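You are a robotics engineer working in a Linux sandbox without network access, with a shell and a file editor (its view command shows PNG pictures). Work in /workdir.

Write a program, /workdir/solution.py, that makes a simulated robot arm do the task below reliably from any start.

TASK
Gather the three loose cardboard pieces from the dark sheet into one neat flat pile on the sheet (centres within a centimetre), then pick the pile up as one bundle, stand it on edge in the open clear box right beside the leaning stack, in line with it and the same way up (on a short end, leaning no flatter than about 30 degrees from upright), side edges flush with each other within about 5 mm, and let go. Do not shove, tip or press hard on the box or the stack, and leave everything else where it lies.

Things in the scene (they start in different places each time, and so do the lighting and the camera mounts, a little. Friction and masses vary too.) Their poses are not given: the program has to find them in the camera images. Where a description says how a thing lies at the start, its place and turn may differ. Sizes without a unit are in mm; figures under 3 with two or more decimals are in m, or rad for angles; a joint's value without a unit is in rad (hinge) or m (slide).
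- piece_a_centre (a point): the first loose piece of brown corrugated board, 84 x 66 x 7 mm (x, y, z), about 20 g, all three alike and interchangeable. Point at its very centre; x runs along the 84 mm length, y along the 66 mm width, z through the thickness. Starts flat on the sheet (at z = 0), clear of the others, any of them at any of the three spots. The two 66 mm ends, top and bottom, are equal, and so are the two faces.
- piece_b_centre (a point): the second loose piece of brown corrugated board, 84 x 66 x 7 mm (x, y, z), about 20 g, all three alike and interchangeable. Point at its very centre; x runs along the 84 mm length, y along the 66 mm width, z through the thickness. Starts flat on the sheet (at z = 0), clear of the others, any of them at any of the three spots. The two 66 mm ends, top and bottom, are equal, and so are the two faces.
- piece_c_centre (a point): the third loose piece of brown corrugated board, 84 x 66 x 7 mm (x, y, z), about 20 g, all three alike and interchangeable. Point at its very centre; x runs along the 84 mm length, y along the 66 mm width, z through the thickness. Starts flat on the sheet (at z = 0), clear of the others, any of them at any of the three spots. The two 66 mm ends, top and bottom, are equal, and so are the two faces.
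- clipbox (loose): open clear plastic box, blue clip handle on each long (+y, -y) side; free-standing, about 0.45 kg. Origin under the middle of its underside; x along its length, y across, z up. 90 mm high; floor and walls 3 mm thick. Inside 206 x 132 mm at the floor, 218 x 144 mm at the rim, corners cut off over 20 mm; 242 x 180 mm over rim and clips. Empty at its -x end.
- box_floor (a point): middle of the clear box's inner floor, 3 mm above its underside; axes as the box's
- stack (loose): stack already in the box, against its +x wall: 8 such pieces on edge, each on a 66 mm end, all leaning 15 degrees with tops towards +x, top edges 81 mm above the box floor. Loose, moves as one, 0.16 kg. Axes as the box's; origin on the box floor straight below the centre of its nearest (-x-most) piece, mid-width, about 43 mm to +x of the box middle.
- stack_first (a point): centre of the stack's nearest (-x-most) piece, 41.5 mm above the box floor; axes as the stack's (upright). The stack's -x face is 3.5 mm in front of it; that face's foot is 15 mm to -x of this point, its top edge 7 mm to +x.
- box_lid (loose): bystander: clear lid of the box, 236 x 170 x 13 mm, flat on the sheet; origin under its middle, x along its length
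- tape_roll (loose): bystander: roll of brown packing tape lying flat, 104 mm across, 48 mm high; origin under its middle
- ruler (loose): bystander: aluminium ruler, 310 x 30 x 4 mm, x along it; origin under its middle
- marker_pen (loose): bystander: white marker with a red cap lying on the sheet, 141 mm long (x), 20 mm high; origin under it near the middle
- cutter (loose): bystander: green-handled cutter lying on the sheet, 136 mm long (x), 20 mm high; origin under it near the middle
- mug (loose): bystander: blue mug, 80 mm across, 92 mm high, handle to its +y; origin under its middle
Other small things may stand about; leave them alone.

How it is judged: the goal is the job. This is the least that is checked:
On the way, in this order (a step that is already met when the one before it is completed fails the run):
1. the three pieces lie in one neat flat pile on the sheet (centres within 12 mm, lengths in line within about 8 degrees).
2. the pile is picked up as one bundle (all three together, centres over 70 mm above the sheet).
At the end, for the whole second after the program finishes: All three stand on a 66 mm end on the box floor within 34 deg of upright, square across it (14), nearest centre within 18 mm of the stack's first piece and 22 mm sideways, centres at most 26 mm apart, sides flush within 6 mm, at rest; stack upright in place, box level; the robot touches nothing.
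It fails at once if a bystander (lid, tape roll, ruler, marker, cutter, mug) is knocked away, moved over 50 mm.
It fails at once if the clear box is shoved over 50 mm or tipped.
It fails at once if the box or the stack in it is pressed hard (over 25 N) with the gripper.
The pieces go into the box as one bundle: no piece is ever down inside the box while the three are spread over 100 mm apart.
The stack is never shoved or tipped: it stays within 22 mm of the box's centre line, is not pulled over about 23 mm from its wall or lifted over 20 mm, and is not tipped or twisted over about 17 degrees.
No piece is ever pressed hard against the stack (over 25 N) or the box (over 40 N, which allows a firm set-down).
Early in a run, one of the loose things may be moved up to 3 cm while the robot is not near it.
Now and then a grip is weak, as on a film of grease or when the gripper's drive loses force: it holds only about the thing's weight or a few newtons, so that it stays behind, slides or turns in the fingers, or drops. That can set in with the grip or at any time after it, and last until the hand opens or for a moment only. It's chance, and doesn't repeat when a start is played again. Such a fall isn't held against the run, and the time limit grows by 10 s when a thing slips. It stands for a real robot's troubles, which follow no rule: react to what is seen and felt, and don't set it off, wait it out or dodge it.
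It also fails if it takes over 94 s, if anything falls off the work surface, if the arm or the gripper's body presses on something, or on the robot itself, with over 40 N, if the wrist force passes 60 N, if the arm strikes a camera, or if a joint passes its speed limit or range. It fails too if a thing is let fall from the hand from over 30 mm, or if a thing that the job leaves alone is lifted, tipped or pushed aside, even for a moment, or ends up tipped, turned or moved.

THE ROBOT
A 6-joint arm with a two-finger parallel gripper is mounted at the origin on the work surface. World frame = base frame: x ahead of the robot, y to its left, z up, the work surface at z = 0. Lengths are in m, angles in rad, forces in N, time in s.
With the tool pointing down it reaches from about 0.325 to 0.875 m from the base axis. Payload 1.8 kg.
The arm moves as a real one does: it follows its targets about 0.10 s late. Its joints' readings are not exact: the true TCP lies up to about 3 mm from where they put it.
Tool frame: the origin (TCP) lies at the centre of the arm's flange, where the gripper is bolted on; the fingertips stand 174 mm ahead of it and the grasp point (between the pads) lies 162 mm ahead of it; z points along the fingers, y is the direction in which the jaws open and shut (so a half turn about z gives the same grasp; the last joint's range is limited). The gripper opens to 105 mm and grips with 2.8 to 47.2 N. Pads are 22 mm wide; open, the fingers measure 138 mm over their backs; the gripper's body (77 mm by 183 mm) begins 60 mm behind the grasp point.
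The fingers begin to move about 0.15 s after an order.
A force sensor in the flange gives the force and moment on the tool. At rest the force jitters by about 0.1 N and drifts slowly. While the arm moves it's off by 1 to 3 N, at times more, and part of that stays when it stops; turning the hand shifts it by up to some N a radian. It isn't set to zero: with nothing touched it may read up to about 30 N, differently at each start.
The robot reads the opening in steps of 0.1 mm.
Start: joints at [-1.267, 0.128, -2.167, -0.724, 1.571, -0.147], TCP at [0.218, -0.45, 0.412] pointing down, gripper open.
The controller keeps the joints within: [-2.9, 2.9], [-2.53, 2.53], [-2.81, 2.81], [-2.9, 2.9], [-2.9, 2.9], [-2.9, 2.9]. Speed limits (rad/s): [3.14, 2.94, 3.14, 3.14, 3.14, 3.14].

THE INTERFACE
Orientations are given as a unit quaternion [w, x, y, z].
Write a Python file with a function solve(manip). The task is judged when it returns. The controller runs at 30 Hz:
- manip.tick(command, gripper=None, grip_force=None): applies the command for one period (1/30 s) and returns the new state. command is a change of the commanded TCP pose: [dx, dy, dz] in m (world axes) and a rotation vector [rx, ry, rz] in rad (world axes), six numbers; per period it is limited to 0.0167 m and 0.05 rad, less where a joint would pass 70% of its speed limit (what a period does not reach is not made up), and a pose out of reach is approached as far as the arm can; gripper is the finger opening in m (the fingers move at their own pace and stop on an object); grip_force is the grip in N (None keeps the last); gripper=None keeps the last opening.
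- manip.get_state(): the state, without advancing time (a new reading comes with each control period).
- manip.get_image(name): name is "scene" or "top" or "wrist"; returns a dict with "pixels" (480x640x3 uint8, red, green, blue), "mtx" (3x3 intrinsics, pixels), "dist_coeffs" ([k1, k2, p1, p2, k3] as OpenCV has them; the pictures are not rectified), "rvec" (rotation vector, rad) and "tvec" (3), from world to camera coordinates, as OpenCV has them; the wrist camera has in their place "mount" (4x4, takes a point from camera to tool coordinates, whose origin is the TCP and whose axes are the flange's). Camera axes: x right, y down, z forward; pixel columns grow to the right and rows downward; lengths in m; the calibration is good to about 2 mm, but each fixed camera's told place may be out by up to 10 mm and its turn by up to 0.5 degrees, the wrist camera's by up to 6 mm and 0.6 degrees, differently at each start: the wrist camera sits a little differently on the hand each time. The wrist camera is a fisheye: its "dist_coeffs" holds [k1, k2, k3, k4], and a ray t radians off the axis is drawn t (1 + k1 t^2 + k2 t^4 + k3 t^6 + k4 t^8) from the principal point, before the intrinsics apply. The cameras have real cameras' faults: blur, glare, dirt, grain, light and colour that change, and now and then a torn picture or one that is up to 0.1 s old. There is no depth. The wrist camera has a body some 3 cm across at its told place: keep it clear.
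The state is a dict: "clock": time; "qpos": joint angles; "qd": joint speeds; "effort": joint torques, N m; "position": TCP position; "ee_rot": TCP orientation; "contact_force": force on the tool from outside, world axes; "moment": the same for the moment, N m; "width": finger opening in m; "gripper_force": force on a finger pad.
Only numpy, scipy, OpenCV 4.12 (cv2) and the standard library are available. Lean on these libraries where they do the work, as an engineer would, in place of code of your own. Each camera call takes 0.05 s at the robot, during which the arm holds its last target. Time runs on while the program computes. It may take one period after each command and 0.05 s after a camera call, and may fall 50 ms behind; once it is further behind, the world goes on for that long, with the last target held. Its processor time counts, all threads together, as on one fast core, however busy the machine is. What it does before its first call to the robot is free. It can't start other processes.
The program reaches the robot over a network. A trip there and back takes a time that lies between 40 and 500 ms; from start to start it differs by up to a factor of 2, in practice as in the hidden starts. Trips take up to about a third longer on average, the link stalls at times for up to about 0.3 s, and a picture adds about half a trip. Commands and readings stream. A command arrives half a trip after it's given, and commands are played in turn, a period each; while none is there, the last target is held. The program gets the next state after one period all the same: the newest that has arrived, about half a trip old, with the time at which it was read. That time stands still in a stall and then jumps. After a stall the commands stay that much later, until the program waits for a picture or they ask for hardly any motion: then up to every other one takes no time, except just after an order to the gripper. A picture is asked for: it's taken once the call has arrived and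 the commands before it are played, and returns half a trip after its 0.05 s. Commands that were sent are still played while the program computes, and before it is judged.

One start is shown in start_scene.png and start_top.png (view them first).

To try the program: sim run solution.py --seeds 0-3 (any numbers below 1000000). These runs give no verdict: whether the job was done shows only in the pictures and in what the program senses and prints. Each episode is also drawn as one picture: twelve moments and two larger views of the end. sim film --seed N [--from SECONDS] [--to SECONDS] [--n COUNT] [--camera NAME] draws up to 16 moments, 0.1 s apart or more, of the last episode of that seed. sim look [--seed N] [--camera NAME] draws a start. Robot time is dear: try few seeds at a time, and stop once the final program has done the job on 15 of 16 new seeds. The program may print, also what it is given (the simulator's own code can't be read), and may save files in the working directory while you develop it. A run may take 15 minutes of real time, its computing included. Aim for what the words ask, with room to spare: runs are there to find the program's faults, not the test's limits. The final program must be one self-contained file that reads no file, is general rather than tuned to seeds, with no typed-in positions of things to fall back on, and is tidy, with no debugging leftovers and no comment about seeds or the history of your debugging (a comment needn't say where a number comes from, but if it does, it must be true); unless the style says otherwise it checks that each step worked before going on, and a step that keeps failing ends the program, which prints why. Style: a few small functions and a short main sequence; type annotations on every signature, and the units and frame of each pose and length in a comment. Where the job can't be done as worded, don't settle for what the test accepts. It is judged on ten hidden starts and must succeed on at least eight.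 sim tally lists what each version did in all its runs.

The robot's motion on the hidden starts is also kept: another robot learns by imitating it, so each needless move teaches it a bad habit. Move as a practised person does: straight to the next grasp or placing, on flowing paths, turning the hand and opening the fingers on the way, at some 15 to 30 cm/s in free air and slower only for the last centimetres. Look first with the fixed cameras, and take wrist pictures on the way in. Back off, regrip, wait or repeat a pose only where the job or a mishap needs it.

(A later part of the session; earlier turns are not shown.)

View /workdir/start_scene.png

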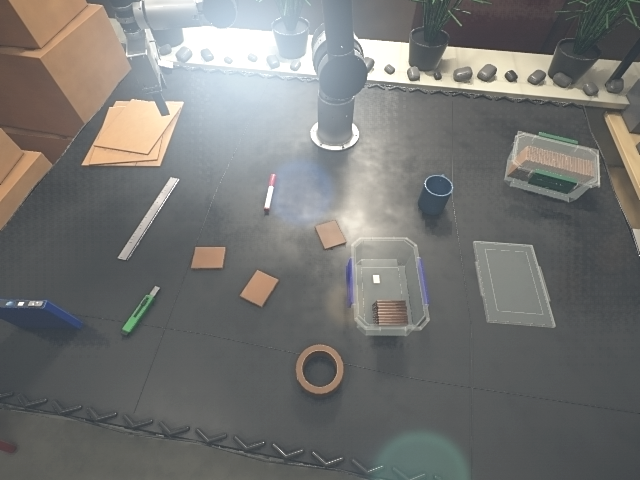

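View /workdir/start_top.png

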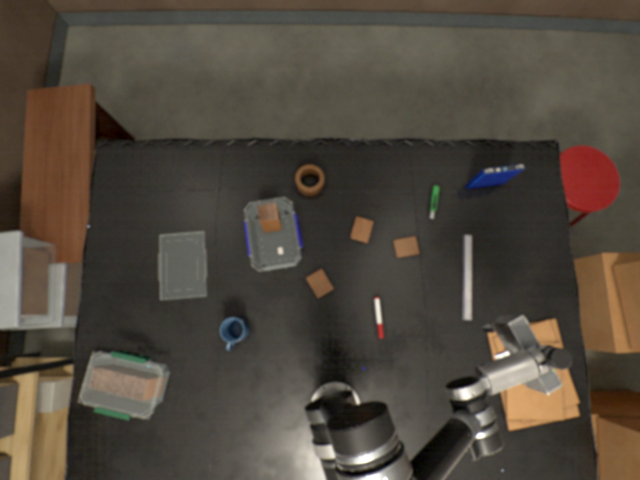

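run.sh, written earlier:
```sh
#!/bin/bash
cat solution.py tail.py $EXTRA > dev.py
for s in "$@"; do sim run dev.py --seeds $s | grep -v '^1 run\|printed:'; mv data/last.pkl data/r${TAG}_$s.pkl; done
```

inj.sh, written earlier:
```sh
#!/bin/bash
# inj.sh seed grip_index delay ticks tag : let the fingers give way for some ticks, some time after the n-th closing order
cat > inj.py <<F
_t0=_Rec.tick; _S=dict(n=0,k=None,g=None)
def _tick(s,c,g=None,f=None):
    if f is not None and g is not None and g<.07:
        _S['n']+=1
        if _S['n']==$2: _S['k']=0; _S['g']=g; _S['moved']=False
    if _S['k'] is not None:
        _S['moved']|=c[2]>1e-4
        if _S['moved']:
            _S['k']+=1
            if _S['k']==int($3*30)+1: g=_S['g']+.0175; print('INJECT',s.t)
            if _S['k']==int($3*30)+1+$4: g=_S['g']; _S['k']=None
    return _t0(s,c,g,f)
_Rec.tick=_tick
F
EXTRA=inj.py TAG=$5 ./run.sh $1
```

```bash
cd /workdir && cat -n solution.py | sed -n 1,480p
```

```bash
cd /workdir && cat -n solution.py | sed -n 480,960p; cat run.sh inj.sh tail.py
```

```text
     1	"""Pile three cardboard pieces, then stand the pile against the leaning stack in the clear box.
     2	
     3	Lengths are in m, angles in rad, forces in N, times in s.  A pose is [x, y, z, yaw, pitch] in the
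     4	world (robot base) frame unless stated: a turn about z, then about the turned y axis.
     5	  hand:  origin at the grasp point; at pitch 0 it points down, x is towards the wrist camera,
     6	         and the jaws move along y.
     7	  piece: origin in the middle of the upper face, x along the length.  A pile has its top piece's pose.
     8	  stack: origin on the sheet below the centre of its nearest piece, axes as the box's.
     9	"""
    10	from dataclasses import dataclass
    11	from itertools import product
    12	from typing import Any, Callable, Optional
    13	
    14	import cv2
    15	import numpy as np
    16	from scipy.interpolate import BSpline
    17	from scipy.ndimage import distance_transform_edt, map_coordinates
    18	from scipy.spatial.transform import Rotation
    19	
    20	Array = np.ndarray
    21	Cue = Callable[[Array, Array], Array]
    22	
    23	# The things (m, rad).
    24	LENGTH, WIDTH, THICK = 0.084, 0.066, 0.007
    25	RIB_PITCH = 0.0088  # of the corrugation on a short end
    26	LEAN = np.radians(15)
    27	STACK_FOOT = np.array([-0.0147, 0, 0.003])  # where its near face meets the box floor, stack frame
    28	PIECE = np.array(list(product((-LENGTH / 2, LENGTH / 2), (-WIDTH / 2, WIDTH / 2), [0])))  # piece frame
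    29	STACK = np.array([[x + depth, y, z] for (x, z), depth, y in product(  # corners, foot first, stack frame
    30	    ((-0.0143, 0.004), (0.0071, 0.0835)), (0, 0.058), (-WIDTH / 2, WIDTH / 2))])
    31	CLIPS = np.array([[x, side * y, 0.08] for side, x, y in product(  # points on the blue clips, stack frame
    32	    (-1, 1), np.linspace(-0.083, -0.003, 5), np.linspace(0.074, 0.092, 4))])
    33	BOX = np.array(list(product((-0.164, 0.078), (-0.09, 0.09), [0.09])))  # over rim and clips, stack frame
    34	
    35	# The robot (m).
    36	FLANGE = np.array([[1, 0, 0, 0], [0, -1, 0, 0], [0, 0, -1, 0.162], [0, 0, 0, 1.0]])  # tool in the hand frame
    37	TIP = 0.012  # from the grasp point to the fingertips
    38	FINGER = 0.0165  # thickness of a finger
    39	PAD = np.array([  # edges of the +y pad as the wrist camera sees it, tool frame, y from the pad's face
    40	    [[0.0096, 0, 0.173], [0.0096, 0.0085, 0.173]], [[0.0073, 0, 0.16], [0.0073, 0, 0.173]],
    41	    [[-0.0087, 0, 0.173], [-0.0052, 0.0035, 0.173]], [[-0.011, 0, 0.145], [-0.011, 0, 0.173]]])
    42	RATE = 30  # control periods a second
    43	LAG = 0.2  # from a command to the reading that shows it, s
    44	
    45	# The method.
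    46	SPEED, ACCELERATION, CREEP = 0.28, 0.6, 0.008  # m/s, m/s^2, m/s
    47	PATH_SCALE = np.array([1, 1, 1, 0.22, 0.38])  # m of path that a m or a rad of each pose entry counts for
    48	PILE_GRIP = np.array([0.017, 0, -0.005, 0, np.radians(50)])  # the hand in the pile's frame
    49	PILE_FORCE = 40.0  # grip on the three pieces, N
    50	PLAY = 0.009  # between each open finger and the cardboard, m
    51	GAP = 0.0025  # left between bundle and stack, m
    52	CARRY_HEIGHT, BOX_HEIGHT, SURVEY_HEIGHT = 0.09, 0.175, 0.23  # of the grasp point, m
    53	SEEN = 0.4  # contrast (0 to 1) from which an edge counts as seen
    54	CELL, MAP_ORIGIN, MAP_SIZE = 0.004, np.array([0.1, -0.7]), (220, 350)  # world plan: m, m, cells in x and y
    55	TRIES = 5
    56	
    57	
    58	class Mishap(Exception):
    59	    """A step did not work, but the job can be taken up again."""
    60	
    61	
    62	class Failure(Exception):
    63	    """The job cannot be finished."""
    64	
    65	
    66	# ---------------------------------------------------------------- geometry
    67	
    68	def matrix(poses: Array) -> Array:
    69	    """The 4x4 transform of a pose, or of each row of poses."""
    70	    poses = np.asarray(poses, float)
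    71	    result = np.tile(np.eye(4), poses.shape[:-1] + (1, 1))
    72	    result[..., :3, :3] = Rotation.from_euler("ZY", poses[..., 3:]).as_matrix()
    73	    result[..., :3, 3] = poses[..., :3]
    74	    return result
    75	
    76	
    77	def place(points: Array, poses: Array) -> Array:
    78	    """Points (m) of a thing's own frame in the frame of its pose(s): shape ([poses,] points, 3)."""
    79	    frames = matrix(poses)
    80	    return points.reshape(-1, 3) @ np.swapaxes(frames[..., :3, :3], -1, -2) + frames[..., None, :3, 3]
    81	
    82	
    83	def compose(pose: Array, local: Array) -> Array:
    84	    """The pose `local`, given in the frame of `pose`; `local` has no yaw or `pose` has no pitch."""
    85	    return np.r_[place(local[:3], pose)[0], pose[3:] + local[3:]]
    86	
    87	
    88	def up(pose: Array, rise: float) -> Array:
    89	    """The pose raised by `rise` m."""
    90	    return pose + [0, 0, rise, 0, 0]
    91	
    92	
    93	def at_height(pose: Array, height: float) -> Array:
    94	    """The pose with its z set to `height` m."""
    95	    return up(pose, height - pose[2])
    96	
    97	
    98	def apart(first: Array, second: Array) -> float:
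    99	    """Distance in the plan (m) between two points or poses."""
   100	    return float(np.linalg.norm(first[:2] - second[:2]))
   101	
   102	
   103	def wrap(angle: Array, period: float = 2 * np.pi) -> Array:
   104	    """The equivalent angle (rad) nearest to zero."""
   105	    return (angle + period / 2) % period - period / 2
   106	
   107	
   108	def solid(count: int) -> Array:
   109	    """Corners (m) of a pile of `count` pieces, in its frame."""
   110	    return np.vstack([PIECE, PIECE - [0, 0, count * THICK]])
   111	
   112	
   113	def patch(x: tuple[float, float], y: tuple[float, float]) -> Array:
   114	    """Points some 8 mm apart that cover a rectangle (m) at z = 0."""
   115	    return np.array(list(product(*(np.linspace(a, b, 2 + int((b - a) / 0.008)) for a, b in (x, y)), [0])))
   116	
   117	
   118	# ---------------------------------------------------------------- the arm
   119	
   120	def tool_matrix(state: dict) -> Array:
   121	    """Tool frame to world, as the joints read."""
   122	    result = np.eye(4)
   123	    result[:3, :3] = Rotation.from_quat(state["ee_rot"], scalar_first=True).as_matrix()
   124	    result[:3, 3] = state["position"]
   125	    return result
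   126	
   127	
   128	def hand_pose(state: dict) -> Array:
   129	    """The hand's pose as the joints read."""
   130	    frame = tool_matrix(state) @ np.linalg.inv(FLANGE)
   131	    return np.r_[frame[:3, 3], Rotation.from_matrix(frame[:3, :3]).as_euler("ZYX")[:2]]
   132	
   133	
   134	def reachable(hand: Array) -> bool:
   135	    """Whether the arm takes this hand pose with its elbow bent and its wrist well above the things."""
   136	    frame = matrix(hand)
   137	    knuckle = frame[:3, 3] + 0.204 * frame[:3, 2]  # where the last two axes meet
   138	    bearing = np.arctan2(knuckle[1], knuckle[0]) - np.arcsin(0.073 / np.hypot(*knuckle[:2]))
   139	    across = np.array([-np.sin(bearing), np.cos(bearing), 0])
   140	    link = np.cross(across, frame[:3, 2])
   141	    wrist = knuckle - 0.204 * link / np.linalg.norm(link) - 0.073 * across
   142	    stretch = np.linalg.norm(wrist - [0, 0, 0.277])
   143	    return 0.17 < stretch < 0.68 and wrist[2] > 0.16 and abs(hand[3] - bearing) < 2.6
   144	
   145	
   146	def trajectory(corners: Array, end_speed: float) -> Array:
   147	    """Hand poses, a period apart, that round off the corner poses and arrive at `end_speed` (m/s)."""
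   148	    degree = min(2, len(corners) - 1)
   149	    knots = np.r_[[0] * degree, np.linspace(0, 1, len(corners) - degree + 1), [1] * degree]
   150	    path = BSpline(knots, corners, degree)(np.linspace(0, 1, 200))
   151	    steps = np.diff(path * PATH_SCALE, axis=0)
   152	    lengths = np.linalg.norm(steps, axis=1) + 1e-9
   153	    along = np.r_[0, np.cumsum(lengths)]
   154	    bend = np.r_[0, np.linalg.norm(np.diff(steps / lengths[:, None], axis=0), axis=1) / lengths[1:], 0]
   155	    squares = np.minimum(SPEED ** 2, ACCELERATION / (bend + 1e-6))
   156	    if end_speed:  # the joints lag unequally, so the last centimetres are slow
   157	        squares = np.minimum(squares, (end_speed + (along[-1] - along) / 0.17) ** 2)
   158	    squares[[0, -1]] = 0, end_speed ** 2
   159	    speeds = np.sqrt((squares + 2 * ACCELERATION * np.abs(along[:, None] - along)).min(axis=1))
   160	    times = np.r_[0, np.cumsum(2 * lengths / (speeds[1:] + speeds[:-1]))]
   161	    ticks = np.linspace(0, times[-1], int(times[-1] * RATE) + 2)[1:]
   162	    return np.stack([np.interp(ticks, times, column) for column in path.T], axis=1)
   163	
   164	
   165	class Arm:
   166	    """Moves the hand, and raises Mishap when it bumps into something or loses what it holds."""
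   167	
   168	    def __init__(self, manip: Any) -> None:
   169	        self.manip = manip
   170	        self.state = manip.get_state()
   171	        self.pose = hand_pose(self.state)  # as commanded
   172	        self.size = WIDTH  # across the thing the fingers are set for, m
   173	        self.gripped_at: Optional[Array] = None  # hand pose at which the thing now held was gripped
   174	        self.sheet = 0.0  # z (m) at which the joints' readings put the sheet
   175	        self.sheet_felt = False
   176	
   177	    def step(self, pose: Array, opening: Optional[float] = None, grip: Optional[float] = None) -> None:
   178	        """Command a hand pose for one period, with a new opening (m) and grip (N) if given."""
   179	        old, new = matrix(self.pose) @ FLANGE, matrix(pose) @ FLANGE
   180	        turn = Rotation.from_matrix(new[:3, :3] @ old[:3, :3].T).as_rotvec()
   181	        self.state = self.manip.tick(np.r_[new[:3, 3] - old[:3, 3], turn], opening, grip)
   182	        self.pose = pose
   183	        if self.gripped_at is not None and self.state["width"] < self.size - 0.005:
   184	            self.gripped_at = None
   185	            raise Mishap("the cardboard slipped out of the fingers")
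   186	
   187	    def wait(self, seconds: float) -> None:
   188	        """Hold the pose."""
   189	        for _ in range(round(seconds * RATE)):
   190	            self.step(self.pose)
   191	
   192	    def move(self, *corners: Array, end_speed: float = 0.0, bump: float = 14.0, least_grip: float = 0.0) -> None:
   193	        """Flow past the corner poses to the last one, arriving at `end_speed` m/s.
   194	
   195	        Stops short if the force changes by `bump` N or the grip stays under `least_grip` N.
   196	        """
   197	        start, free, weak = hand_pose(self.state), np.array(self.state["contact_force"]), 0
   198	        poses = trajectory(np.array([self.pose, *corners]), end_speed)
   199	        for index, pose in enumerate(poses):
   200	            self.step(pose)
   201	            force = self.state["contact_force"] - free
   202	            under_way = np.linalg.norm(hand_pose(self.state)[:3] - start[:3]) > 0.004
   203	            if under_way and np.linalg.norm(force) > bump:
   204	                for earlier in poses[:index][::-1][:10]:
   205	                    self.step(earlier)
   206	                raise Mishap("the hand bumped into something")
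   207	            free += force * (0.05 if under_way else 1)  # the sensor's zero wanders as the hand turns
   208	            weak = weak + 1 if abs(self.state["gripper_force"]) < least_grip else 0
   209	            if weak > 0.15 * RATE:
   210	                raise Mishap("the grip has gone weak")
   211	
   212	    def lower(self, lowest: float, speed: float = CREEP) -> Optional[float]:
   213	        """Creep down to the height `lowest` (m); on a touch, ease off and return the height of it."""
   214	        forces = []
   215	        for _ in range(3 * RATE):
   216	            height = hand_pose(self.state)[2]
   217	            forces.append(self.state["contact_force"][2])
   218	            if forces[-1] - np.median(forces[-12:]) > 2.5:
   219	                self.step(at_height(self.pose, height + 0.0018))
   220	                return height
   221	            if height < lowest + LAG * speed:
   222	                return None
   223	            # The target stays close to the hand, which bounds the force whatever the delay.
   224	            self.step(at_height(self.pose, min(self.pose[2], max(self.pose[2] - speed / RATE, height - 0.0035))))
   225	        raise Mishap("the hand is stuck on its way down")
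   226	
   227	    def open(self, size: Optional[float] = None) -> None:
   228	        """Order the fingers open for a thing `size` m across, or for the same size as before."""
   229	        self.size, self.gripped_at = size or self.size, None
   230	        self.step(self.pose, self.size + 2 * PLAY)
   231	
   232	    def close(self, grip: float, meanwhile: Callable[[], None] = lambda: None) -> None:
   233	        """Grip the thing between the fingers with `grip` N; `meanwhile` runs while they move."""
   234	        self.step(self.pose, self.size - 0.016, grip)
   235	        meanwhile()
   236	        readings: dict[float, float] = {}  # opening by time of reading, as a stalled link repeats itself
   237	        for _ in range(2 * RATE):
   238	            self.step(self.pose)
   239	            readings[self.state["clock"]] = self.state["width"]
   240	            widths = list(readings.values())[-3:]
   241	            if len(widths) == 3 and widths[-1] < self.size + PLAY and np.ptp(widths) < 0.0004:
   242	                break
   243	        if abs(self.state["width"] - self.size) > 0.003:
   244	            raise Mishap(f"the fingers closed to {self.state['width']:.3f} m, not {self.size:.3f} m")
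   245	        self.gripped_at = hand_pose(self.state)
   246	        self.gripped_at[3] = self.pose[3]
   247	
   248	
   249	# ---------------------------------------------------------------- seeing
   250	
   251	@dataclass
   252	class View:
   253	    """An undistorted picture with its pinhole camera."""
   254	    colour: Array  # channels: brightness, warmth (red less blue), blueness (blue less green)
   255	    lens: Array  # 3x3 intrinsics, pixels
   256	    to_camera: Array  # 4x4, from the frame in which things are sought (m) to the camera's
   257	
   258	    def project(self, points: Array) -> Array:
   259	        """Pixels of points (m)."""
   260	        rays = (points @ self.to_camera[:3, :3].T + self.to_camera[:3, 3]) @ self.lens.T
   261	        return (rays[..., :2] / np.maximum(rays[..., 2:], 1e-3)).astype(np.float32)
   262	
   263	    def plan(self, height: float) -> Array:
   264	        """The picture laid on the world plan at `height` m: rows along y, columns along x."""
   265	        grid = np.array([[CELL, 0, MAP_ORIGIN[0]], [0, CELL, MAP_ORIGIN[1]], [0, 0, height], [0, 0, 1]])
   266	        return cv2.warpPerspective(cv2.GaussianBlur(self.colour, (0, 0), 1), self.lens @ self.to_camera[:3] @ grid,
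   267	                                   MAP_SIZE, flags=cv2.INTER_LINEAR | cv2.WARP_INVERSE_MAP)
   268	
   269	    def within(self, frame: Array) -> "View":
   270	        """The same picture for things given in another frame (4x4, from that frame to the present one)."""
   271	        return View(self.colour, self.lens, self.to_camera @ frame)
   272	
   273	    def shifted(self, shift: Array) -> "View":
   274	        """The same picture from a camera moved by `shift` (x, y in m)."""
   275	        return self.within(matrix(np.r_[-shift, 0, 0, 0]))
   276	
   277	
   278	@dataclass
   279	class Match:
   280	    """A model laid on a picture."""
   281	    view: View
   282	    pose: Array
   283	    score: float  # mean contrast along the edges, up to 1
   284	    weakest: float  # contrast of the faintest edge
   285	
   286	
   287	def sample(image: Array, pixels: Array) -> Array:
   288	    """Values of the image at pixels of shape (rows, columns, 2)."""
   289	    return cv2.remap(image, pixels, None, cv2.INTER_LINEAR, borderMode=cv2.BORDER_REPLICATE)
   290	
   291	
   292	def squash(difference: Array, scale: float) -> Array:
   293	    """A difference of grey levels brought into -1 to 1, so that faint edges count too."""
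   294	    return difference / (np.abs(difference) + scale)
   295	
   296	
   297	def piece_cue(bright: Array, warm: Array) -> Array:
   298	    """A piece's face is brighter or warmer than what lies around it."""
   299	    return squash(np.maximum(bright, 0.2 * bright) + np.maximum(warm, 0), 30)
   300	
   301	
   302	def stack_cue(bright: Array, warm: Array) -> Array:
   303	    """The stack is warmer than the box, and may be brighter or darker."""
   304	    return squash(warm + 0.3 * np.abs(bright), 20)
   305	
   306	
   307	def finger_cue(bright: Array, warm: Array) -> Array:
   308	    """The pads are darker than the sheet unless they shine."""
   309	    return squash(np.abs(bright) - 0.3 * bright, 15)
   310	
   311	
   312	def outline(view: View, corners: Array, pose: Array) -> Array:
   313	    """The edges (n, 2, 3) that bound a convex thing in the picture, in its own frame (m)."""
   314	    hull = cv2.convexHull(view.project(place(corners, pose)), returnPoints=False).ravel()
   315	    return np.stack([corners[hull], corners[np.roll(hull, -1)]], axis=1)
   316	
   317	
   318	def contrast(view: View, edges: Array, cue: Cue, poses: Array, gap: float) -> tuple[Array, Array]:
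   319	    """Per pose and edge: the cue for `gap` pixels inside less as far outside, and the length in pixels."""
   320	    ends = view.project(place(edges, poses)).reshape(len(poses), -1, 2, 1, 2)
   321	    along = ends[:, :, 1] - ends[:, :, 0]
   322	    lengths = np.linalg.norm(along, axis=-1, keepdims=True) + 1e-6
   323	    inward = along[..., ::-1] * np.float32([-gap, gap]) / lengths
   324	    x, y, wide, high = cv2.boundingRect(ends.reshape(-1, 2).clip(0, np.float32(view.colour.shape[1::-1]) - 1))
   325	    rim = int(3 * gap) + 2
   326	    left, top = max(x - rim, 0), max(y - rim, 0)
   327	    part = cv2.GaussianBlur(view.colour[top:y + high + rim, left:x + wide + rim, :2], (0, 0), 0.6 * gap)
   328	    points = ends[:, :, 0] + along * np.linspace(0.08, 0.92, 8, dtype=np.float32)[:, None] - np.float32([left, top])
   329	    inside, outside = (sample(part, (points + side * inward).reshape(len(poses), -1, 2)) for side in (1, -1))
   330	    cues = cue(inside[..., 0] - outside[..., 0], inside[..., 1] - outside[..., 1])
   331	    return cues.reshape(points.shape[:3]).mean(axis=-1), lengths[..., 0, 0]
   332	
   333	
   334	def fit(view: View, edges: Array, cue: Cue, pose: Array, reach: tuple[float, ...], step: float) -> Match:
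   335	    """Search coarse to fine, from steps of `step` m, within `reach` of each entry of the pose."""
   336	    depth = (view.to_camera @ np.r_[place(edges, pose).mean(axis=0), 1])[2]
   337	    pixels = step * view.lens[0, 0] / max(depth, 0.1)
   338	    steps = step * np.array([1, 1, 2.5, 25, 25])
   339	    counts = np.ceil(np.array(reach) / steps).astype(int)
   340	    while True:
   341	        poses = pose + steps * np.stack(np.meshgrid(*(np.arange(-n, n + 1) for n in counts)), -1).reshape(-1, 5)
   342	        sides, lengths = contrast(view, edges, cue, poses, max(1.2, 0.9 * pixels))
   343	        scores = np.average(sides, axis=1, weights=np.sqrt(lengths))
   344	        best = scores.argmax()
   345	        pose = poses[best]
   346	        if pixels < 0.4:
   347	            return Match(view, pose, float(scores[best]), float(sides[best].min()))
   348	        pixels, steps, counts = pixels / 2, steps / 2, 2 * np.sign(counts)
   349	
   350	
   351	def clarity(match: Match) -> float:
   352	    """How well a match's edges show, all of them counting."""
   353	    return match.score + match.weakest
   354	
   355	
   356	def fit_piece(view: View, guess: Array, reach: float, turn: float = 0.2) -> Match:
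   357	    """The piece within `reach` m and `turn` rad of the guessed pose."""
   358	    return fit(view, outline(view, PIECE, guess), piece_cue, guess, (reach, reach, 0, turn, 0),
   359	               0.006 if turn > 1 else 0.004)
   360	
   361	
   362	def fit_height(match: Match) -> Match:
   363	    """A piece's match with its height and pitch set free."""
   364	    edges = outline(match.view, PIECE, match.pose)
   365	    return fit(match.view, edges, piece_cue, match.pose, (0.003, 0.003, 0.011, 0.03, 0.2), 0.0015)
   366	
   367	
   368	def fit_stack(view: View, guess: Array, reach: float) -> Match:
   369	    """The stack within `reach` m of the guessed pose."""
   370	    rough = fit(view, outline(view, STACK, guess), stack_cue, guess, (reach, reach, 0, 0.2, 0), 0.004).pose
   371	    return fit(view, outline(view, STACK, rough), stack_cue, rough, (0.002, 0.002, 0, 0.05, 0), 0.001)
   372	
   373	
   374	def sticks_out(match: Match) -> bool:
   375	    """Whether cardboard shows around a piece, beyond what a neat pile beneath it would cover."""
   376	    view, corners = match.view, solid(round(match.pose[2] / THICK))
   377	
   378	    def covered(points: Array, margin: float) -> Array:
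   379	        """Picture mask of the points' hull (piece frame), widened by `margin` m."""
   380	        pixels = view.project(place(points + margin * np.sign(points) * [1, 1, 0], match.pose))
   381	        mask = np.zeros(view.colour.shape[:2], np.uint8)
   382	        return cv2.fillConvexPoly(mask, cv2.convexHull(pixels.round().astype(np.int32)), 1) > 0
   383	
   384	    hue = cv2.blur(view.colour[..., 1] / (view.colour[..., 0] + 20), (3, 3))
   385	    face = np.median(hue[covered(PIECE, -0.005)])
   386	    sheet = np.median(hue[covered(corners, 0.06) & ~covered(corners, 0.03)])
   387	    ring = hue[covered(corners, 0.0065) & ~covered(corners, 0.0035)]
   388	    return face - sheet > 0.05 and np.mean(ring > (face + sheet) / 2) > 0.07
   389	
   390	
   391	class Eyes:
   392	    """The three cameras, with what has been learnt about their true places."""
   393	
   394	    def __init__(self, arm: Arm) -> None:
   395	        self.arm = arm
   396	        self.maps: dict[str, tuple] = {}
   397	        self.shifts = np.zeros((2, 2))  # true less told place of the two fixed cameras, world x and y, m
   398	        self.mount_error = np.eye(4)  # takes the true tool frame to the one the wrist camera is told in
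   399	
   400	    def take(self, name: str) -> View:
   401	        """A picture, in the world frame for a fixed camera and in the told tool frame for the wrist's."""
   402	        image = self.arm.manip.get_image(name)
   403	        self.arm.state = self.arm.manip.get_state()
   404	        lens = np.array(image["mtx"], float) + [[0, 0, 80], [0, 0, 40], [0, 0, 0]]
   405	        if name not in self.maps:
   406	            self.maps[name] = (cv2.fisheye if name == "wrist" else cv2).initUndistortRectifyMap(
   407	                np.array(image["mtx"], float), np.array(image["dist_coeffs"], float), np.eye(3), lens,
   408	                (800, 560), cv2.CV_16SC2)
   409	        pixels = cv2.remap(image["pixels"], *self.maps[name], cv2.INTER_LINEAR, borderMode=cv2.BORDER_REPLICATE)
   410	        colour = cv2.transform(pixels.astype(np.float32), np.array([[0.35, 0.5, 0.15], [1, 0, -1], [0, -1, 1]]))
   411	        if name == "wrist":
   412	            return View(colour, lens, np.linalg.inv(image["mount"]))
   413	        to_camera = np.eye(4)
   414	        to_camera[:3, :3], to_camera[:3, 3] = Rotation.from_rotvec(image["rvec"]).as_matrix(), image["tvec"]
   415	        return View(colour, lens, to_camera)
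   416	
   417	    def fixed(self) -> list[View]:
   418	        """Pictures from both fixed cameras, world frame."""
   419	        return [self.take(name).shifted(shift) for name, shift in zip(("scene", "top"), self.shifts)]
   420	
   421	    def wrist(self) -> View:
   422	        """A wrist picture once the arm has come to rest, world frame."""
   423	        self.arm.wait(0.2)
   424	        view = self.take("wrist")
   425	        return view.within(self.mount_error @ np.linalg.inv(tool_matrix(self.arm.state))
   426	                           @ matrix([0, 0, self.arm.sheet, 0, 0]))
   427	
   428	    def calibrate_wrist(self) -> None:
   429	        """Learn how the wrist camera really sits from where it sees the pads."""
   430	        for _ in range(3):
   431	            view = self.take("wrist")
   432	            pad = PAD + [0, self.arm.state["width"] / 2, 0]
   433	            edges = np.concatenate([pad, (pad * [1, -1, 1])[:, ::-1]])
   434	            match = fit(view, edges, finger_cue, np.zeros(5), (0.007, 0.007, 0.007, 0, 0), 0.001)
   435	            if match.score > SEEN:
   436	                self.mount_error = matrix(match.pose)
   437	                return
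   438	        raise Failure("the wrist camera does not show the fingers")
   439	
   440	
   441	def warm_spots(view: View, height: float) -> Array:
   442	    """World x, y (m) of the most cardboard-like blobs in reach, taken to lie at `height` m."""
   443	    warm = view.plan(height)[..., 1]
   444	    blobs = cv2.GaussianBlur(warm, (0, 0), 5) - cv2.GaussianBlur(warm, (0, 0), 12)
   445	    rows, columns = np.nonzero(blobs == cv2.dilate(blobs, np.ones((13, 13))))
   446	    spots = (np.c_[columns, rows] * CELL + MAP_ORIGIN)[np.argsort(-blobs[rows, columns])]
   447	    radii = np.linalg.norm(spots, axis=1)
   448	    return spots[(radii > 0.3) & (radii < 0.85)][:8]
   449	
   450	
   451	def find_stack(views: list[View]) -> Match:
   452	    """The stack: a brown blob with a blue clip on either side."""
   453	    spots = np.vstack([warm_spots(view, 0.06) for view in views])
   454	    poses = np.array([[x - 0.025 * np.cos(yaw), y - 0.025 * np.sin(yaw), 0, yaw, 0]
   455	                      for (x, y), yaw in product(spots, np.radians(np.arange(-180, 180, 5)))])
   456	    clips = np.zeros((len(poses), 2))
   457	    for view in views:
   458	        blue = cv2.GaussianBlur(view.colour[..., 2], (0, 0), 1.2) - cv2.blur(view.colour[..., 2], (25, 25))
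   459	        clips += sample(blue, view.project(place(CLIPS, poses))).reshape(-1, 2, 5, 4).max(axis=-1).mean(axis=-1)
   460	    return max((fit_stack(view, poses[clips.min(axis=1).argmax()], 0.025) for view in views), key=clarity)
   461	
   462	
   463	def in_box(match: Match, stack: Array) -> bool:
   464	    """Whether the match lies within the box's outline in its picture."""
   465	    corners = match.view.project(place(np.vstack([BOX, BOX * [1, 1, 0]]), stack))
   466	    return cv2.pointPolygonTest(cv2.convexHull(corners), match.view.project(match.pose[:3]).tolist(), False) > 0
   467	
   468	
   469	def distinct(matches: list[Match], stack: Array) -> list[Match]:
   470	    """The first three of the matches that are different pieces outside the box."""
   471	    pieces: list[Match] = []
   472	    for match in matches:
   473	        if not in_box(match, stack) and all(apart(match.pose, piece.pose) > 0.055 for piece in pieces):
   474	            pieces.append(match)
   475	    return pieces[:3]
   476	
   477	
   478	def find_flat(views: list[View], least: float) -> list[Match]:
   479	    """Pieces taken to lie on the sheet, with every edge's contrast over `least`; the clearest first."""
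   480	    matches = [fit_piece(view, np.r_[spot, THICK, 0, 0], 0.018, 1.5)
```

```text
   480	    matches = [fit_piece(view, np.r_[spot, THICK, 0, 0], 0.018, 1.5)
   481	               for view in views for spot in warm_spots(view, THICK)]
   482	    return sorted((match for match in matches if match.weakest > least), key=clarity, reverse=True)
   483	
   484	
   485	def find_tops(wrist: View) -> list[Match]:
   486	    """Pieces at any height, even askew on others, in a wrist picture; the clearest first."""
   487	    rough = [fit_piece(wrist, np.r_[spot + shift, 2 * THICK, 0, 0], 0.036, 1.5)
   488	             for spot in warm_spots(wrist, 2 * THICK)[:5] for shift in product((-0.03, 0.03), repeat=2)]
   489	    matches = [fit_height(match) for match in rough if match.score > SEEN]
   490	    return sorted((match for match in matches if match.score > 0.55), key=clarity, reverse=True)
   491	
   492	
   493	def cells(points: Array) -> Array:
   494	    """World points (m) as fractional (column, row) of the plan."""
   495	    return (points[..., :2] - MAP_ORIGIN) / CELL
   496	
   497	
   498	def paint(mask: Array, corners: Array, pose: Array, value: int) -> Array:
   499	    """Fill the plan of a convex thing (corners in its own frame, m) into a mask."""
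   500	    return cv2.fillConvexPoly(mask, cv2.convexHull(cells(place(corners, pose)).round().astype(np.int32)), value)
   501	
   502	
   503	def find_clutter(views: list[View], pieces: list[Array]) -> Array:
   504	    """A plan mask of all but the pieces that stands out from the sheet; glare shows in one view only."""
   505	    signs = []
   506	    for view in views:
   507	        plan = np.clip(view.plan(0.015) + [0, 128, 128], 0, 255).astype(np.uint8)
   508	        excess = plan.astype(np.float32) - cv2.medianBlur(plan, 41)
   509	        signs.append(np.maximum(np.hypot(excess[..., 1], excess[..., 2]) / 35, excess[..., 0] / 45))
   510	    near = [cv2.dilate(sign, np.ones((5, 5))) for sign in signs]
   511	    mask = np.uint8((signs[0] > 1) & (near[1] > 0.25) | (signs[1] > 1) & (near[0] > 0.25) | (np.maximum(*signs) > 2))
   512	    for piece in pieces:
   513	        paint(mask, PIECE + 0.01 * np.sign(PIECE), piece, 0)
   514	    return cv2.morphologyEx(mask, cv2.MORPH_OPEN, np.ones((2, 2)))
   515	
   516	
   517	# ---------------------------------------------------------------- planning
   518	
   519	@dataclass(eq=False)
   520	class Pile:
   521	    """Pieces lying neatly on each other; its pose is the top one's, or on the sheet while it is empty."""
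   522	    pose: Array
   523	    count: int = 1
   524	    on_heap: bool = False  # one piece that lies askew on others
   525	
   526	
   527	@dataclass
   528	class Scene:
   529	    """What is known of the things."""
   530	    stack: Array  # pose
   531	    piles: list[Pile]
   532	    clutter: Array  # plan mask of the box and of all that is to be left alone
   533	
   534	
   535	@dataclass
   536	class Plan:
   537	    """How to lay a pile on the site."""
   538	    take: Array  # hand pose at the pile
   539	    size: float  # across the pile where it is gripped, m
   540	    put_yaw: float  # of the hand at the site, rad
   541	    cost: float
   542	
   543	
   544	def clearance(mask: Array) -> Callable[[Array, Array], Array]:
   545	    """A function that gives the least distance (m) from the mask to a thing's points at its pose(s)."""
   546	    distances = distance_transform_edt(mask == 0, sampling=CELL)
   547	    return lambda points, poses: map_coordinates(
   548	        distances, np.moveaxis(cells(place(points, poses))[..., ::-1], -1, 0), order=1).min(axis=-1)
   549	
   550	
   551	def crowding(room: Array, needed: float) -> Array:
   552	    """Cost of `room` m around the hand: small while it is less than ample, large below `needed` m."""
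   553	    return np.interp(room, [0, needed, needed + 0.03], [30, 1.5, 0])
   554	
   555	
   556	def fingers(size: float, x: tuple[float, float]) -> Array:
   557	    """Plan of the open fingers (m) over a stretch x along a thing `size` m across."""
   558	    side = patch(x, (size / 2 + 0.004, size / 2 + PLAY + FINGER))
   559	    return np.vstack([side, side * [1, -1, 1]])
   560	
   561	
   562	def choose_site(scene: Scene) -> Pile:
   563	    """The pile to build on, turned the way the tilted hand will come: an empty one if none has room."""
   564	    options = [(pile, np.r_[pile.pose[:3], wrap(pile.pose[3] + turn), 0])
   565	               for pile, turn in product(scene.piles, (0, np.pi)) if not pile.on_heap]
   566	    middle, shifts = np.mean([pile.pose[:2] for pile in scene.piles], axis=0), np.linspace(-0.18, 0.18, 7)
   567	    for x, y, turn in product(shifts, shifts, (-0.6, 0, 0.6)):
   568	        spot = np.r_[middle + (x, y), 0, scene.stack[3] + turn, 0]
   569	        if all(apart(spot, pile.pose) > 0.14 + 0.03 * pile.on_heap for pile in scene.piles):
   570	            options.append((Pile(spot, 0), spot))
   571	    poses = np.array([pose for _, pose in options])
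   572	    to_clutter, to_box = clearance(scene.clutter), clearance(paint(np.zeros_like(scene.clutter), BOX, scene.stack, 1))
   573	    pile_and_fingers = np.vstack([patch((-0.03, 0.03), (-0.02, 0.02)), fingers(WIDTH, (-0.012, 0.07))])
   574	    body_and_camera = np.vstack([patch((0.07, 0.14), (-0.092, 0.092)), patch((0.14, 0.195), (-0.05, 0))])
   575	    crowded = (crowding(to_clutter(pile_and_fingers, poses), 0.009)
   576	               + crowding(to_clutter(body_and_camera, poses), 0.012)
   577	               + crowding(to_box(patch((-0.04, 0.24), (-0.1, 0.1)), poses), 0.02))
   578	    effort = [0.5 * abs(wrap(pose[3] - scene.stack[3])) + 2 * sum(apart(pose, other.pose) for other in scene.piles)
   579	              - 4 * pile.count for pile, pose in options]
   580	    for index in np.argsort(crowded + effort):
   581	        site, pose = options[index]
   582	        if crowded[index] < 20 and reachable(pose) and reachable(compose(at_height(pose, 3 * THICK), PILE_GRIP)):
   583	            site.pose = pose
   584	            return site
   585	    raise Failure("there is no room on the sheet to pick up a pile")
   586	
   587	
   588	def plan_transfer(scene: Scene, pile: Pile, site: Pile, hand: Array) -> Plan:
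   589	    """The grip with room for the fingers at both ends and the least motion from the hand's pose."""
   590	    mask = scene.clutter.copy()
   591	    for other in scene.piles:
   592	        if other is not pile and other is not site:
   593	            paint(mask, PIECE, other.pose, 1)
   594	    at_site = clearance(mask)
   595	    at_pile = clearance(paint(mask, PIECE, site.pose, 1)) if site.count else at_site
   596	    to_box = clearance(paint(np.zeros_like(mask), BOX, scene.stack, 1))
   597	    options = []
   598	    for quarters, (size, turn) in product(range(-4, 5, 2), ((WIDTH, 0), (LENGTH, np.pi / 2), (LENGTH, -np.pi / 2))):
   599	        take = np.r_[pile.pose[:3], wrap(pile.pose[3]) + quarters * np.pi / 2 + turn, 0]
   600	        put = site.pose + [0, 0, 0, turn, 0]
   601	        if reachable(take) and reachable(put):
   602	            cost = 2 * apart(take, hand) + 0.4 * (abs(take[3] - hand[3]) + abs(put[3] - take[3]) + 2 * abs(turn))
   603	            for pose, to_things in ((take, at_pile), (put, at_site)):
   604	                cost += crowding(to_things(fingers(size, (-0.011, 0.011)), pose), 0.008)
   605	                cost += crowding(to_box(patch((-0.04, 0.04), (-0.092, 0.092)), pose), 0.015)
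   606	            options.append(Plan(take, size, put[3], cost))
   607	    return min(options, key=lambda plan: plan.cost, default=Plan(pile.pose, WIDTH, site.pose[3], np.inf))
   608	
   609	
   610	# ---------------------------------------------------------------- the job
   611	
   612	def typical(shifts: list[Array]) -> Array:
   613	    """The mean of those shifts (m) that agree with the most others; the smallest wins a tie."""
   614	    middle = min(shifts, key=lambda a: sum(min(apart(a, b), 0.005) for b in shifts) + 0.1 * np.linalg.norm(a))
   615	    return np.mean([shift for shift in shifts if apart(shift, middle) < 0.005], axis=0)
   616	
   617	
   618	def survey_pose(things: list[Array], yaw: float) -> Array:
   619	    """A hand pose at `yaw` rad from which the wrist camera sees the things (poses) ahead of the fingers."""
   620	    return compose(np.r_[np.mean(things, axis=0)[:2], SURVEY_HEIGHT, yaw, 0], np.array([-0.035, 0, 0, 0, 0]))
   621	
   622	
   623	def first_look(arm: Arm, eyes: Eyes) -> Scene:
   624	    """Find everything with the fixed cameras, then correct those by a wrist picture on the way in."""
   625	    eyes.calibrate_wrist()
   626	    for _ in range(TRIES):
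   627	        views = eyes.fixed()
   628	        stack = find_stack(views)
   629	        guesses = [match.pose for match in distinct(find_flat(views, SEEN / 2), stack.pose)]
   630	        if stack.score > SEEN and len(guesses) == 3:
   631	            break
   632	    else:
   633	        raise Failure("the fixed cameras do not show the stack and three pieces")
   634	    arm.move(survey_pose(guesses, (arm.pose[3] + stack.pose[3]) / 2))
   635	    wrist = eyes.wrist()
   636	    close = [fit_piece(wrist, guess, 0.04) for guess in guesses]
   637	    for camera, view in enumerate(views):
   638	        pairs = zip(close, (fit_piece(view, guess, 0.025) for guess in guesses))
   639	        shifts = [near.pose[:2] - far.pose[:2] for near, far in pairs if near.weakest > SEEN and far.score > SEEN]
   640	        eyes.shifts[camera] = typical(shifts) if shifts else 0
   641	    views = [view.shifted(shift) for view, shift in zip(views, eyes.shifts)]
   642	    before = [max((fit_piece(view, guess, 0.02) for view in views), key=clarity).pose for guess in guesses]
   643	    stack = max((fit_stack(view, stack.pose, 0.02) for view in views), key=clarity)
   644	    piles = [Pile(near.pose if near.weakest > SEEN else far) for near, far in zip(close, before)]
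   645	    return Scene(stack.pose, piles, paint(find_clutter(views, before), BOX, stack.pose, 1))
   646	
   647	
   648	def swoop(arm: Arm, goal: Array, end_speed: float = 0.0) -> None:
   649	    """Go to a hand pose in an arc: up out of the things, across, and straight down."""
   650	    ends = [pose for pose in (arm.pose, goal) if pose[2] < CARRY_HEIGHT - 0.02]
   651	    arm.move(*(at_height(pose, CARRY_HEIGHT) for pose in ends), goal, end_speed=end_speed)
   652	
   653	
   654	def look_at(eyes: Eyes, pile: Pile, with_height: bool) -> None:
   655	    """Update the pose of the pile beneath the hand from the wrist camera, or else the fixed ones."""
   656	    match = fit_piece(eyes.wrist(), pile.pose, 0.012 if with_height else 0.04)
   657	    if with_height:
   658	        match = fit_height(match)
   659	        match.pose[2] = min(match.pose[2] - 0.0015, 3 * THICK)  # a bright face looks larger, and so nearer
   660	    elif match.weakest < SEEN:
   661	        match = max([match] + [fit_piece(view, pile.pose, 0.04) for view in eyes.fixed()], key=clarity)
   662	    if match.score < SEEN:
   663	        raise Mishap("a piece is not where it was")
   664	    pile.pose = match.pose * [1, 1, 1, 1, 0]
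   665	
   666	
   667	def watch(eyes: Eyes, site: Pile) -> None:
   668	    """Follow the bottom piece with the fixed cameras, in case it has been moved."""
   669	    if site.count == 1:
   670	        matches = [fit_piece(view, site.pose, 0.035) for view in eyes.fixed()]
   671	        seen = [match.pose for match in matches if match.weakest > 0.5]
   672	        if seen and min(apart(pose, site.pose) for pose in seen) > 0.003:
   673	            site.pose = np.mean(seen, axis=0)
   674	
   675	
   676	def count_pile(arm: Arm, eyes: Eyes, pile: Pile) -> None:
   677	    """Tell how many pieces a pile has from its height in a close wrist picture."""
   678	    yaw = arm.pose[3] + wrap(pile.pose[3] - arm.pose[3], np.pi)
   679	    swoop(arm, np.r_[pile.pose[:2], CARRY_HEIGHT, yaw if reachable(np.r_[pile.pose[:3], yaw, 0]) else arm.pose[3], 0])
   680	    pile.pose = at_height(pile.pose, 2 * THICK)
   681	    look_at(eyes, pile, with_height=True)
   682	    pile.count = int(np.clip(round(pile.pose[2] / THICK), 1, 3))
   683	    pile.pose = at_height(pile.pose, pile.count * THICK)
   684	
   685	
   686	def former_count(scene: Scene, pose: Array) -> int:
   687	    """Pieces in the unfinished pile that lay at this pose before, or 0 if there was none."""
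   688	    return next((old.count for old in scene.piles
   689	                 if apart(old.pose, pose) < 0.008 and old.count < 3 and not old.on_heap), 0)
   690	
   691	
   692	def as_pile(scene: Scene, match: Match, on_heap: bool) -> Pile:
   693	    """The pile under a matched piece, with as many pieces as lay there before, or one."""
   694	    pose = match.pose * [1, 1, 1, 1, 0]
   695	    if on_heap:
   696	        return Pile(pose, on_heap=True)
   697	    count = former_count(scene, pose) or 1
   698	    return Pile(fit_piece(match.view, at_height(pose, count * THICK), 0.008).pose, count)
   699	
   700	
   701	def survey(arm: Arm, eyes: Eyes, scene: Scene) -> None:
   702	    """Rise and work out afresh how the pieces lie, after a mishap or after taking one off a heap."""
   703	    arm.move(up(arm.pose, 0.06), survey_pose([pile.pose for pile in scene.piles] + [arm.pose], arm.pose[3]))
   704	    wrist = eyes.wrist()
   705	    piles = [as_pile(scene, match, on_heap=match.view is wrist and sticks_out(match))
   706	             for match in distinct(find_tops(wrist) + find_flat(eyes.fixed(), 0.55), scene.stack)]
   707	    if not any(pile.on_heap for pile in piles):
   708	        uncounted = sorted(piles, key=lambda pile: former_count(scene, pile.pose))
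   709	        while sum(pile.count for pile in piles) != 3:
   710	            if not uncounted:
   711	                raise Mishap("not all three pieces are to be found on the sheet")
   712	            count_pile(arm, eyes, uncounted.pop(0))
   713	    scene.piles = piles
   714	
   715	
   716	def reach_down(arm: Arm, take: Array, level: float) -> None:
   717	    """Bring the fingertips down around a piece whose underside is `level` m above the sheet."""
   718	    goal = arm.sheet + level + TIP + 0.001
   719	    swoop(arm, at_height(take, goal + 0.003), CREEP)
   720	    touch = arm.lower(goal) if arm.sheet_felt else arm.lower(goal - 0.007, CREEP / 2)
   721	    if touch is not None and touch > goal + 0.004:
   722	        raise Mishap("a finger came down on something")
   723	    if not arm.sheet_felt:
   724	        if touch is None:
   725	            raise Mishap("the fingertips did not find the sheet")
   726	        arm.sheet, arm.sheet_felt = touch - TIP, True
   727	
   728	
   729	def transfer(arm: Arm, eyes: Eyes, scene: Scene, pile: Pile, site: Pile) -> None:
   730	    """Lay a pile on the site, and check that it lies in line there; the open hand stays around it."""
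   731	    plan = plan_transfer(scene, pile, site, arm.pose)
   732	    if arm.pose[2] > CARRY_HEIGHT:
   733	        arm.open(plan.size)
   734	    swoop(arm, at_height(plan.take, CARRY_HEIGHT))
   735	    look_at(eyes, pile, with_height=pile.on_heap)
   736	    plan = plan_transfer(scene, pile, site, arm.pose)
   737	    if plan.cost > 29:
   738	        raise Failure("a piece lies where the fingers cannot get at it")
   739	    level = max(pile.pose[2] - THICK, 0) if pile.on_heap else 0
   740	    arm.open(plan.size)
   741	    reach_down(arm, plan.take, level)
   742	    arm.close(25, lambda: watch(eyes, site))
   743	    drop = THICK if pile.on_heap else 0.0015  # a piece off a heap may hang aslant
   744	    swoop(arm, np.r_[site.pose[:2], arm.gripped_at[2] - level + site.count * THICK + drop, plan.put_yaw, 0], 0.02)
   745	    arm.wait(0.1)
   746	    arm.open()
   747	    if not pile.on_heap:
   748	        scene.piles.remove(pile)
   749	    if not site.count:
   750	        scene.piles.append(site)
   751	    site.count += pile.count
   752	    site.pose = aim = at_height(site.pose, site.count * THICK)
   753	    match = fit_piece(eyes.wrist(), aim, 0.012)
   754	    if match.score > SEEN:
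   755	        site.pose = match.pose
   756	    if site.count > pile.count and (apart(site.pose, aim) > 0.006 or abs(site.pose[3] - aim[3]) > 0.08):
   757	        raise Mishap("a piece came to lie out of line")
   758	
   759	
   760	def gather(arm: Arm, eyes: Eyes, scene: Scene) -> Pile:
   761	    """Bring all pieces together in one pile that the tilted hand can take."""
   762	    for _ in range(TRIES + 1):
   763	        site = choose_site(scene)
   764	        if site.count == 3:
   765	            return site
   766	        loose = [pile for pile in scene.piles if pile is not site]
   767	        heaped = [pile for pile in loose if pile.on_heap]
   768	        pile = heaped[0] if heaped else min(loose, key=lambda pile: plan_transfer(scene, pile, site, arm.pose).cost)
   769	        transfer(arm, eyes, scene, pile, site)
   770	        if heaped and site.count < 3:
   771	            survey(arm, eyes, scene)
   772	    raise Failure("the pieces do not come together in one pile")
   773	
   774	
   775	def grip_pile(arm: Arm, pile: Pile) -> Array:
   776	    """Grip the pile with the hand tilted over its top end; returns the hand's pose in the pile's frame."""
   777	    hand = up(compose(pile.pose, PILE_GRIP), arm.sheet)
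   778	    if arm.pose[2] > CARRY_HEIGHT - 0.02 or abs(arm.pose[3] - hand[3]) > 0.1:
   779	        swoop(arm, at_height(pile.pose, CARRY_HEIGHT))
   780	        arm.open(WIDTH)
   781	        corner = up(hand, 0.05)
   782	    else:  # the open fingers are already on either side of it
   783	        corner = up(hand, 0.014)
   784	    arm.move(corner, up(hand, 0.002), end_speed=CREEP)
   785	    touch = arm.lower(hand[2])
   786	    if touch is not None and touch > hand[2] + 0.003:
   787	        raise Mishap("a finger came down on something")
   788	    arm.close(PILE_FORCE)
   789	    return np.r_[np.linalg.solve(matrix(pile.pose), np.r_[arm.gripped_at[:3], 1])[0], PILE_GRIP[1:]]
   790	
   791	
   792	def standing_hand(stack: Array, grip: Array, gap: float) -> Array:
   793	    """The hand's pose when the pile (`grip`: the hand in its frame) leans like the stack, `gap` m from it."""
   794	    foot = compose(stack, np.r_[STACK_FOOT - [gap, 0, 0], 0, LEAN - np.pi / 2])
   795	    return compose(foot, grip + [LENGTH / 2, 0, 3 * THICK, 0, 0])
   796	
   797	
   798	def check_bundle(view: View, arm: Arm, grip: Array) -> None:
   799	    """Check that all three pieces still sit in the hand as gripped (`grip`: the hand in the pile's frame)."""
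   800	    view = view.within(matrix(up(hand_pose(arm.state), -arm.sheet)) @ np.linalg.inv(matrix(grip)))
   801	    across = np.linspace(-0.025, 0.025, 100)
   802	    end_face = np.array([[[LENGTH / 2, y, -layer * THICK - depth] for y in across]
   803	                         for layer, depth in product(range(3), np.linspace(0.0015, 0.0055, 12))])
   804	    layers = sample(view.colour, view.project(end_face))[..., 0].reshape(3, 12, -1).mean(axis=1)
   805	    ribs = np.abs((layers - cv2.blur(layers, (9, 1))) @ np.exp(2j * np.pi * across / RIB_PITCH)) / len(across)
   806	    if ribs.min() < max(0.3 * ribs.max(), 0.15):
   807	        raise Mishap("the bundle has lost a piece or slid in the fingers")
   808	    edges = outline(view, solid(3), np.zeros(5))
   809	    foot = edges[np.all(edges[..., [0, 2]] == (-LENGTH / 2, 0), axis=(1, 2))]
   810	    there, anywhere = (fit(view, foot, stack_cue, np.zeros(5), (0, 0, reach, 0, 0), 0.001) for reach in (0.002, 0.03))
   811	    if anywhere.score > SEEN and there.score < 0.25 * anywhere.score:
   812	        raise Mishap("the bundle has turned in the fingers")
   813	
   814	
   815	def carry_to_box(arm: Arm, eyes: Eyes, scene: Scene, grip: Array) -> None:
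   816	    """Lift the bundle, turning it upright on the way, to where the wrist camera sees it and the stack."""
   817	    over = at_height(standing_hand(scene.stack, grip, 0.06), BOX_HEIGHT)
   818	    high = at_height(arm.pose + (over - arm.pose) * [0.15, 0.15, 0, 0.5, 0.65], BOX_HEIGHT)
   819	    arm.move(up(arm.pose, 0.05), high, over, least_grip=PILE_FORCE / 4)
   820	    view = eyes.wrist()
   821	    check_bundle(view, arm, grip)
   822	    match = fit_stack(view, scene.stack, 0.036)
   823	    if match.score > 0.75 * SEEN:
   824	        scene.stack = match.pose
   825	
   826	
   827	def set_down(arm: Arm, scene: Scene, grip: Array) -> None:
   828	    """Lower the bundle along the stack to the box floor, let go, and rise out of the box."""
   829	    hand = up(standing_hand(scene.stack, grip, GAP), arm.sheet)
   830	    try:
   831	        arm.move(at_height(hand, BOX_HEIGHT - 0.03), up(hand, 0.04), up(hand, 0.005), end_speed=CREEP, bump=8)
   832	        arm.lower(hand[2] - 0.005)
   833	    except Mishap as mishap:
   834	        if arm.gripped_at is not None:
   835	            arm.move(at_height(arm.pose, BOX_HEIGHT))
   836	            raise
   837	        print(f"In the box, {mishap}.")
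   838	    arm.open()
   839	    arm.wait(0.35)
   840	    arm.move(at_height(compose(arm.pose, np.array([0, 0, 0.05, 0, 0])), BOX_HEIGHT - 0.02))
   841	
   842	
   843	def check_standing(eyes: Eyes, scene: Scene) -> None:
   844	    """Check that the stack's near face has come forward by the thickness of the bundle."""
   845	    expected = 3 * THICK / np.cos(LEAN) + GAP
   846	    view = eyes.wrist().within(matrix(scene.stack))
   847	    guess = np.array([-expected, 0, 0, 0, 0])
   848	    edges = outline(view, STACK[[0, 1, 4, 5]], guess)
   849	    match = fit(view, edges[edges[..., 2].min(axis=1) < 0.01], stack_cue, guess, (0.05, 0.012, 0, 0, 0), 0.002)
   850	    if match.score < SEEN / 2 or not -0.012 < match.pose[0] + expected < 0.008 or abs(match.pose[1]) > 0.008:
   851	        raise Failure("the three pieces are not seen standing against the stack")
   852	
   853	
   854	def put_back(arm: Arm) -> None:
   855	    """Lay what is held back where it was gripped, drawing it in from the front in case it hangs down."""
   856	    home = up(arm.gripped_at, 0.003)
   857	    rise = np.clip(arm.pose[2] - home[2], 0.005, 0.075)
   858	    ahead = home + rise * np.array([-0.7 * np.cos(home[3]), -0.7 * np.sin(home[3]), 1, 0, 0])
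   859	    high = max(arm.pose[2], ahead[2])
   860	    arm.move(*([at_height(ahead, high)] if apart(arm.pose, home) > 0.05 else []), ahead, home,
   861	             end_speed=0.02, bump=22)
   862	    arm.wait(0.1)
   863	
   864	
   865	def let_go(arm: Arm) -> None:
   866	    """Free the hand after a mishap."""
   867	    if arm.gripped_at is not None:
   868	        try:
   869	            put_back(arm)
   870	        except Mishap as mishap:
   871	            print(f"While putting it back, {mishap}.")
   872	    arm.open()
   873	    arm.wait(0.3)
   874	
   875	
   876	def solve(manip: Any) -> None:
   877	    """Do the job, taking it up again after a mishap; prints why if it has to give up."""
   878	    cv2.setNumThreads(1)
   879	    arm = Arm(manip)
   880	    eyes = Eyes(arm)
   881	    try:
   882	        scene = first_look(arm, eyes)
   883	        for attempt in range(TRIES):
   884	            try:
   885	                if attempt:
   886	                    survey(arm, eyes, scene)
   887	                grip = grip_pile(arm, gather(arm, eyes, scene))
   888	                carry_to_box(arm, eyes, scene, grip)
   889	                set_down(arm, scene, grip)
   890	                check_standing(eyes, scene)
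   891	                print("Done: the bundle stands against the stack.")
   892	                return
   893	            except Mishap as mishap:
   894	                print(f"Try {attempt + 1}: {mishap}.")
   895	                let_go(arm)
   896	        raise Failure(f"{TRIES} tries went wrong")
   897	    except (Failure, Mishap) as failure:
   898	        print(f"Stopped: {failure}.")
#!/bin/bash
cat solution.py tail.py $EXTRA > dev.py
for s in "$@"; do sim run dev.py --seeds $s | grep -v '^1 run\|printed:'; mv data/last.pkl data/r${TAG}_$s.pkl; done
#!/bin/bash
# inj.sh seed grip_index delay ticks tag : let the fingers give way for some ticks, some time after the n-th closing order
cat > inj.py <<F
_t0=_Rec.tick; _S=dict(n=0,k=None,g=None)
def _tick(s,c,g=None,f=None):
    if f is not None and g is not None and g<.07:
        _S['n']+=1
        if _S['n']==$2: _S['k']=0; _S['g']=g; _S['moved']=False
    if _S['k'] is not None:
        _S['moved']|=c[2]>1e-4
        if _S['moved']:
            _S['k']+=1
            if _S['k']==int($3*30)+1: g=_S['g']+.0175; print('INJECT',s.t)
            if _S['k']==int($3*30)+1+$4: g=_S['g']; _S['k']=None
    return _t0(s,c,g,f)
_Rec.tick=_tick
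F
EXTRA=inj.py TAG=$5 ./run.sh $1

# ---- development wrapper
import pickle as _pk, time as _tm
np.set_printoptions(precision=4,suppress=True,linewidth=200)
class _Rec:
    def __init__(s,m): s.m=m; s.log=[]; s.ims=[]; s.t=0
    def get_state(s): return s.m.get_state()
    def tick(s,c,g=None,f=None):
        st=s.m.tick(c,g,f); s.t=st['clock']; s.log.append((np.array(c),g,f,st)); return st
    def get_image(s,n):
        im=s.m.get_image(n); st=s.m.get_state(); s.t=st['clock']; s.ims.append((n,im,st)); return im
_solve=solve; _R=[None]
def _trace(name,show):
    f=globals()[name]
    def g(*a,**k):
        t=_R[0].t; r=f(*a,**k); print('%.1f-%.1f'%(t,_R[0].t),name,show(a,r)); return r
    globals()[name]=g
_trace('first_look',lambda a,r:(a[1].shifts.ravel(),a[1].mount_error[:3,3],r.stack[[0,1,3]],[p.pose[[0,1,3]] for p in r.piles]))
_trace('choose_site',lambda a,r:(r.pose[[0,1,3]],r.count))
_trace('survey',lambda a,r:'')
_trace('look_at',lambda a,r:a[1].pose)
_trace('transfer',lambda a,r:(a[4].pose,round(a[0].sheet,4)))
_trace('grip_pile',lambda a,r:(r[0],a[0].gripped_at[2]-a[0].sheet))
def solve(m):
    r=_R[0]=_Rec(m)
    try: _solve(r)
    finally: _pk.dump((r.log,r.ims),open('data/last.pkl','wb'))
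```

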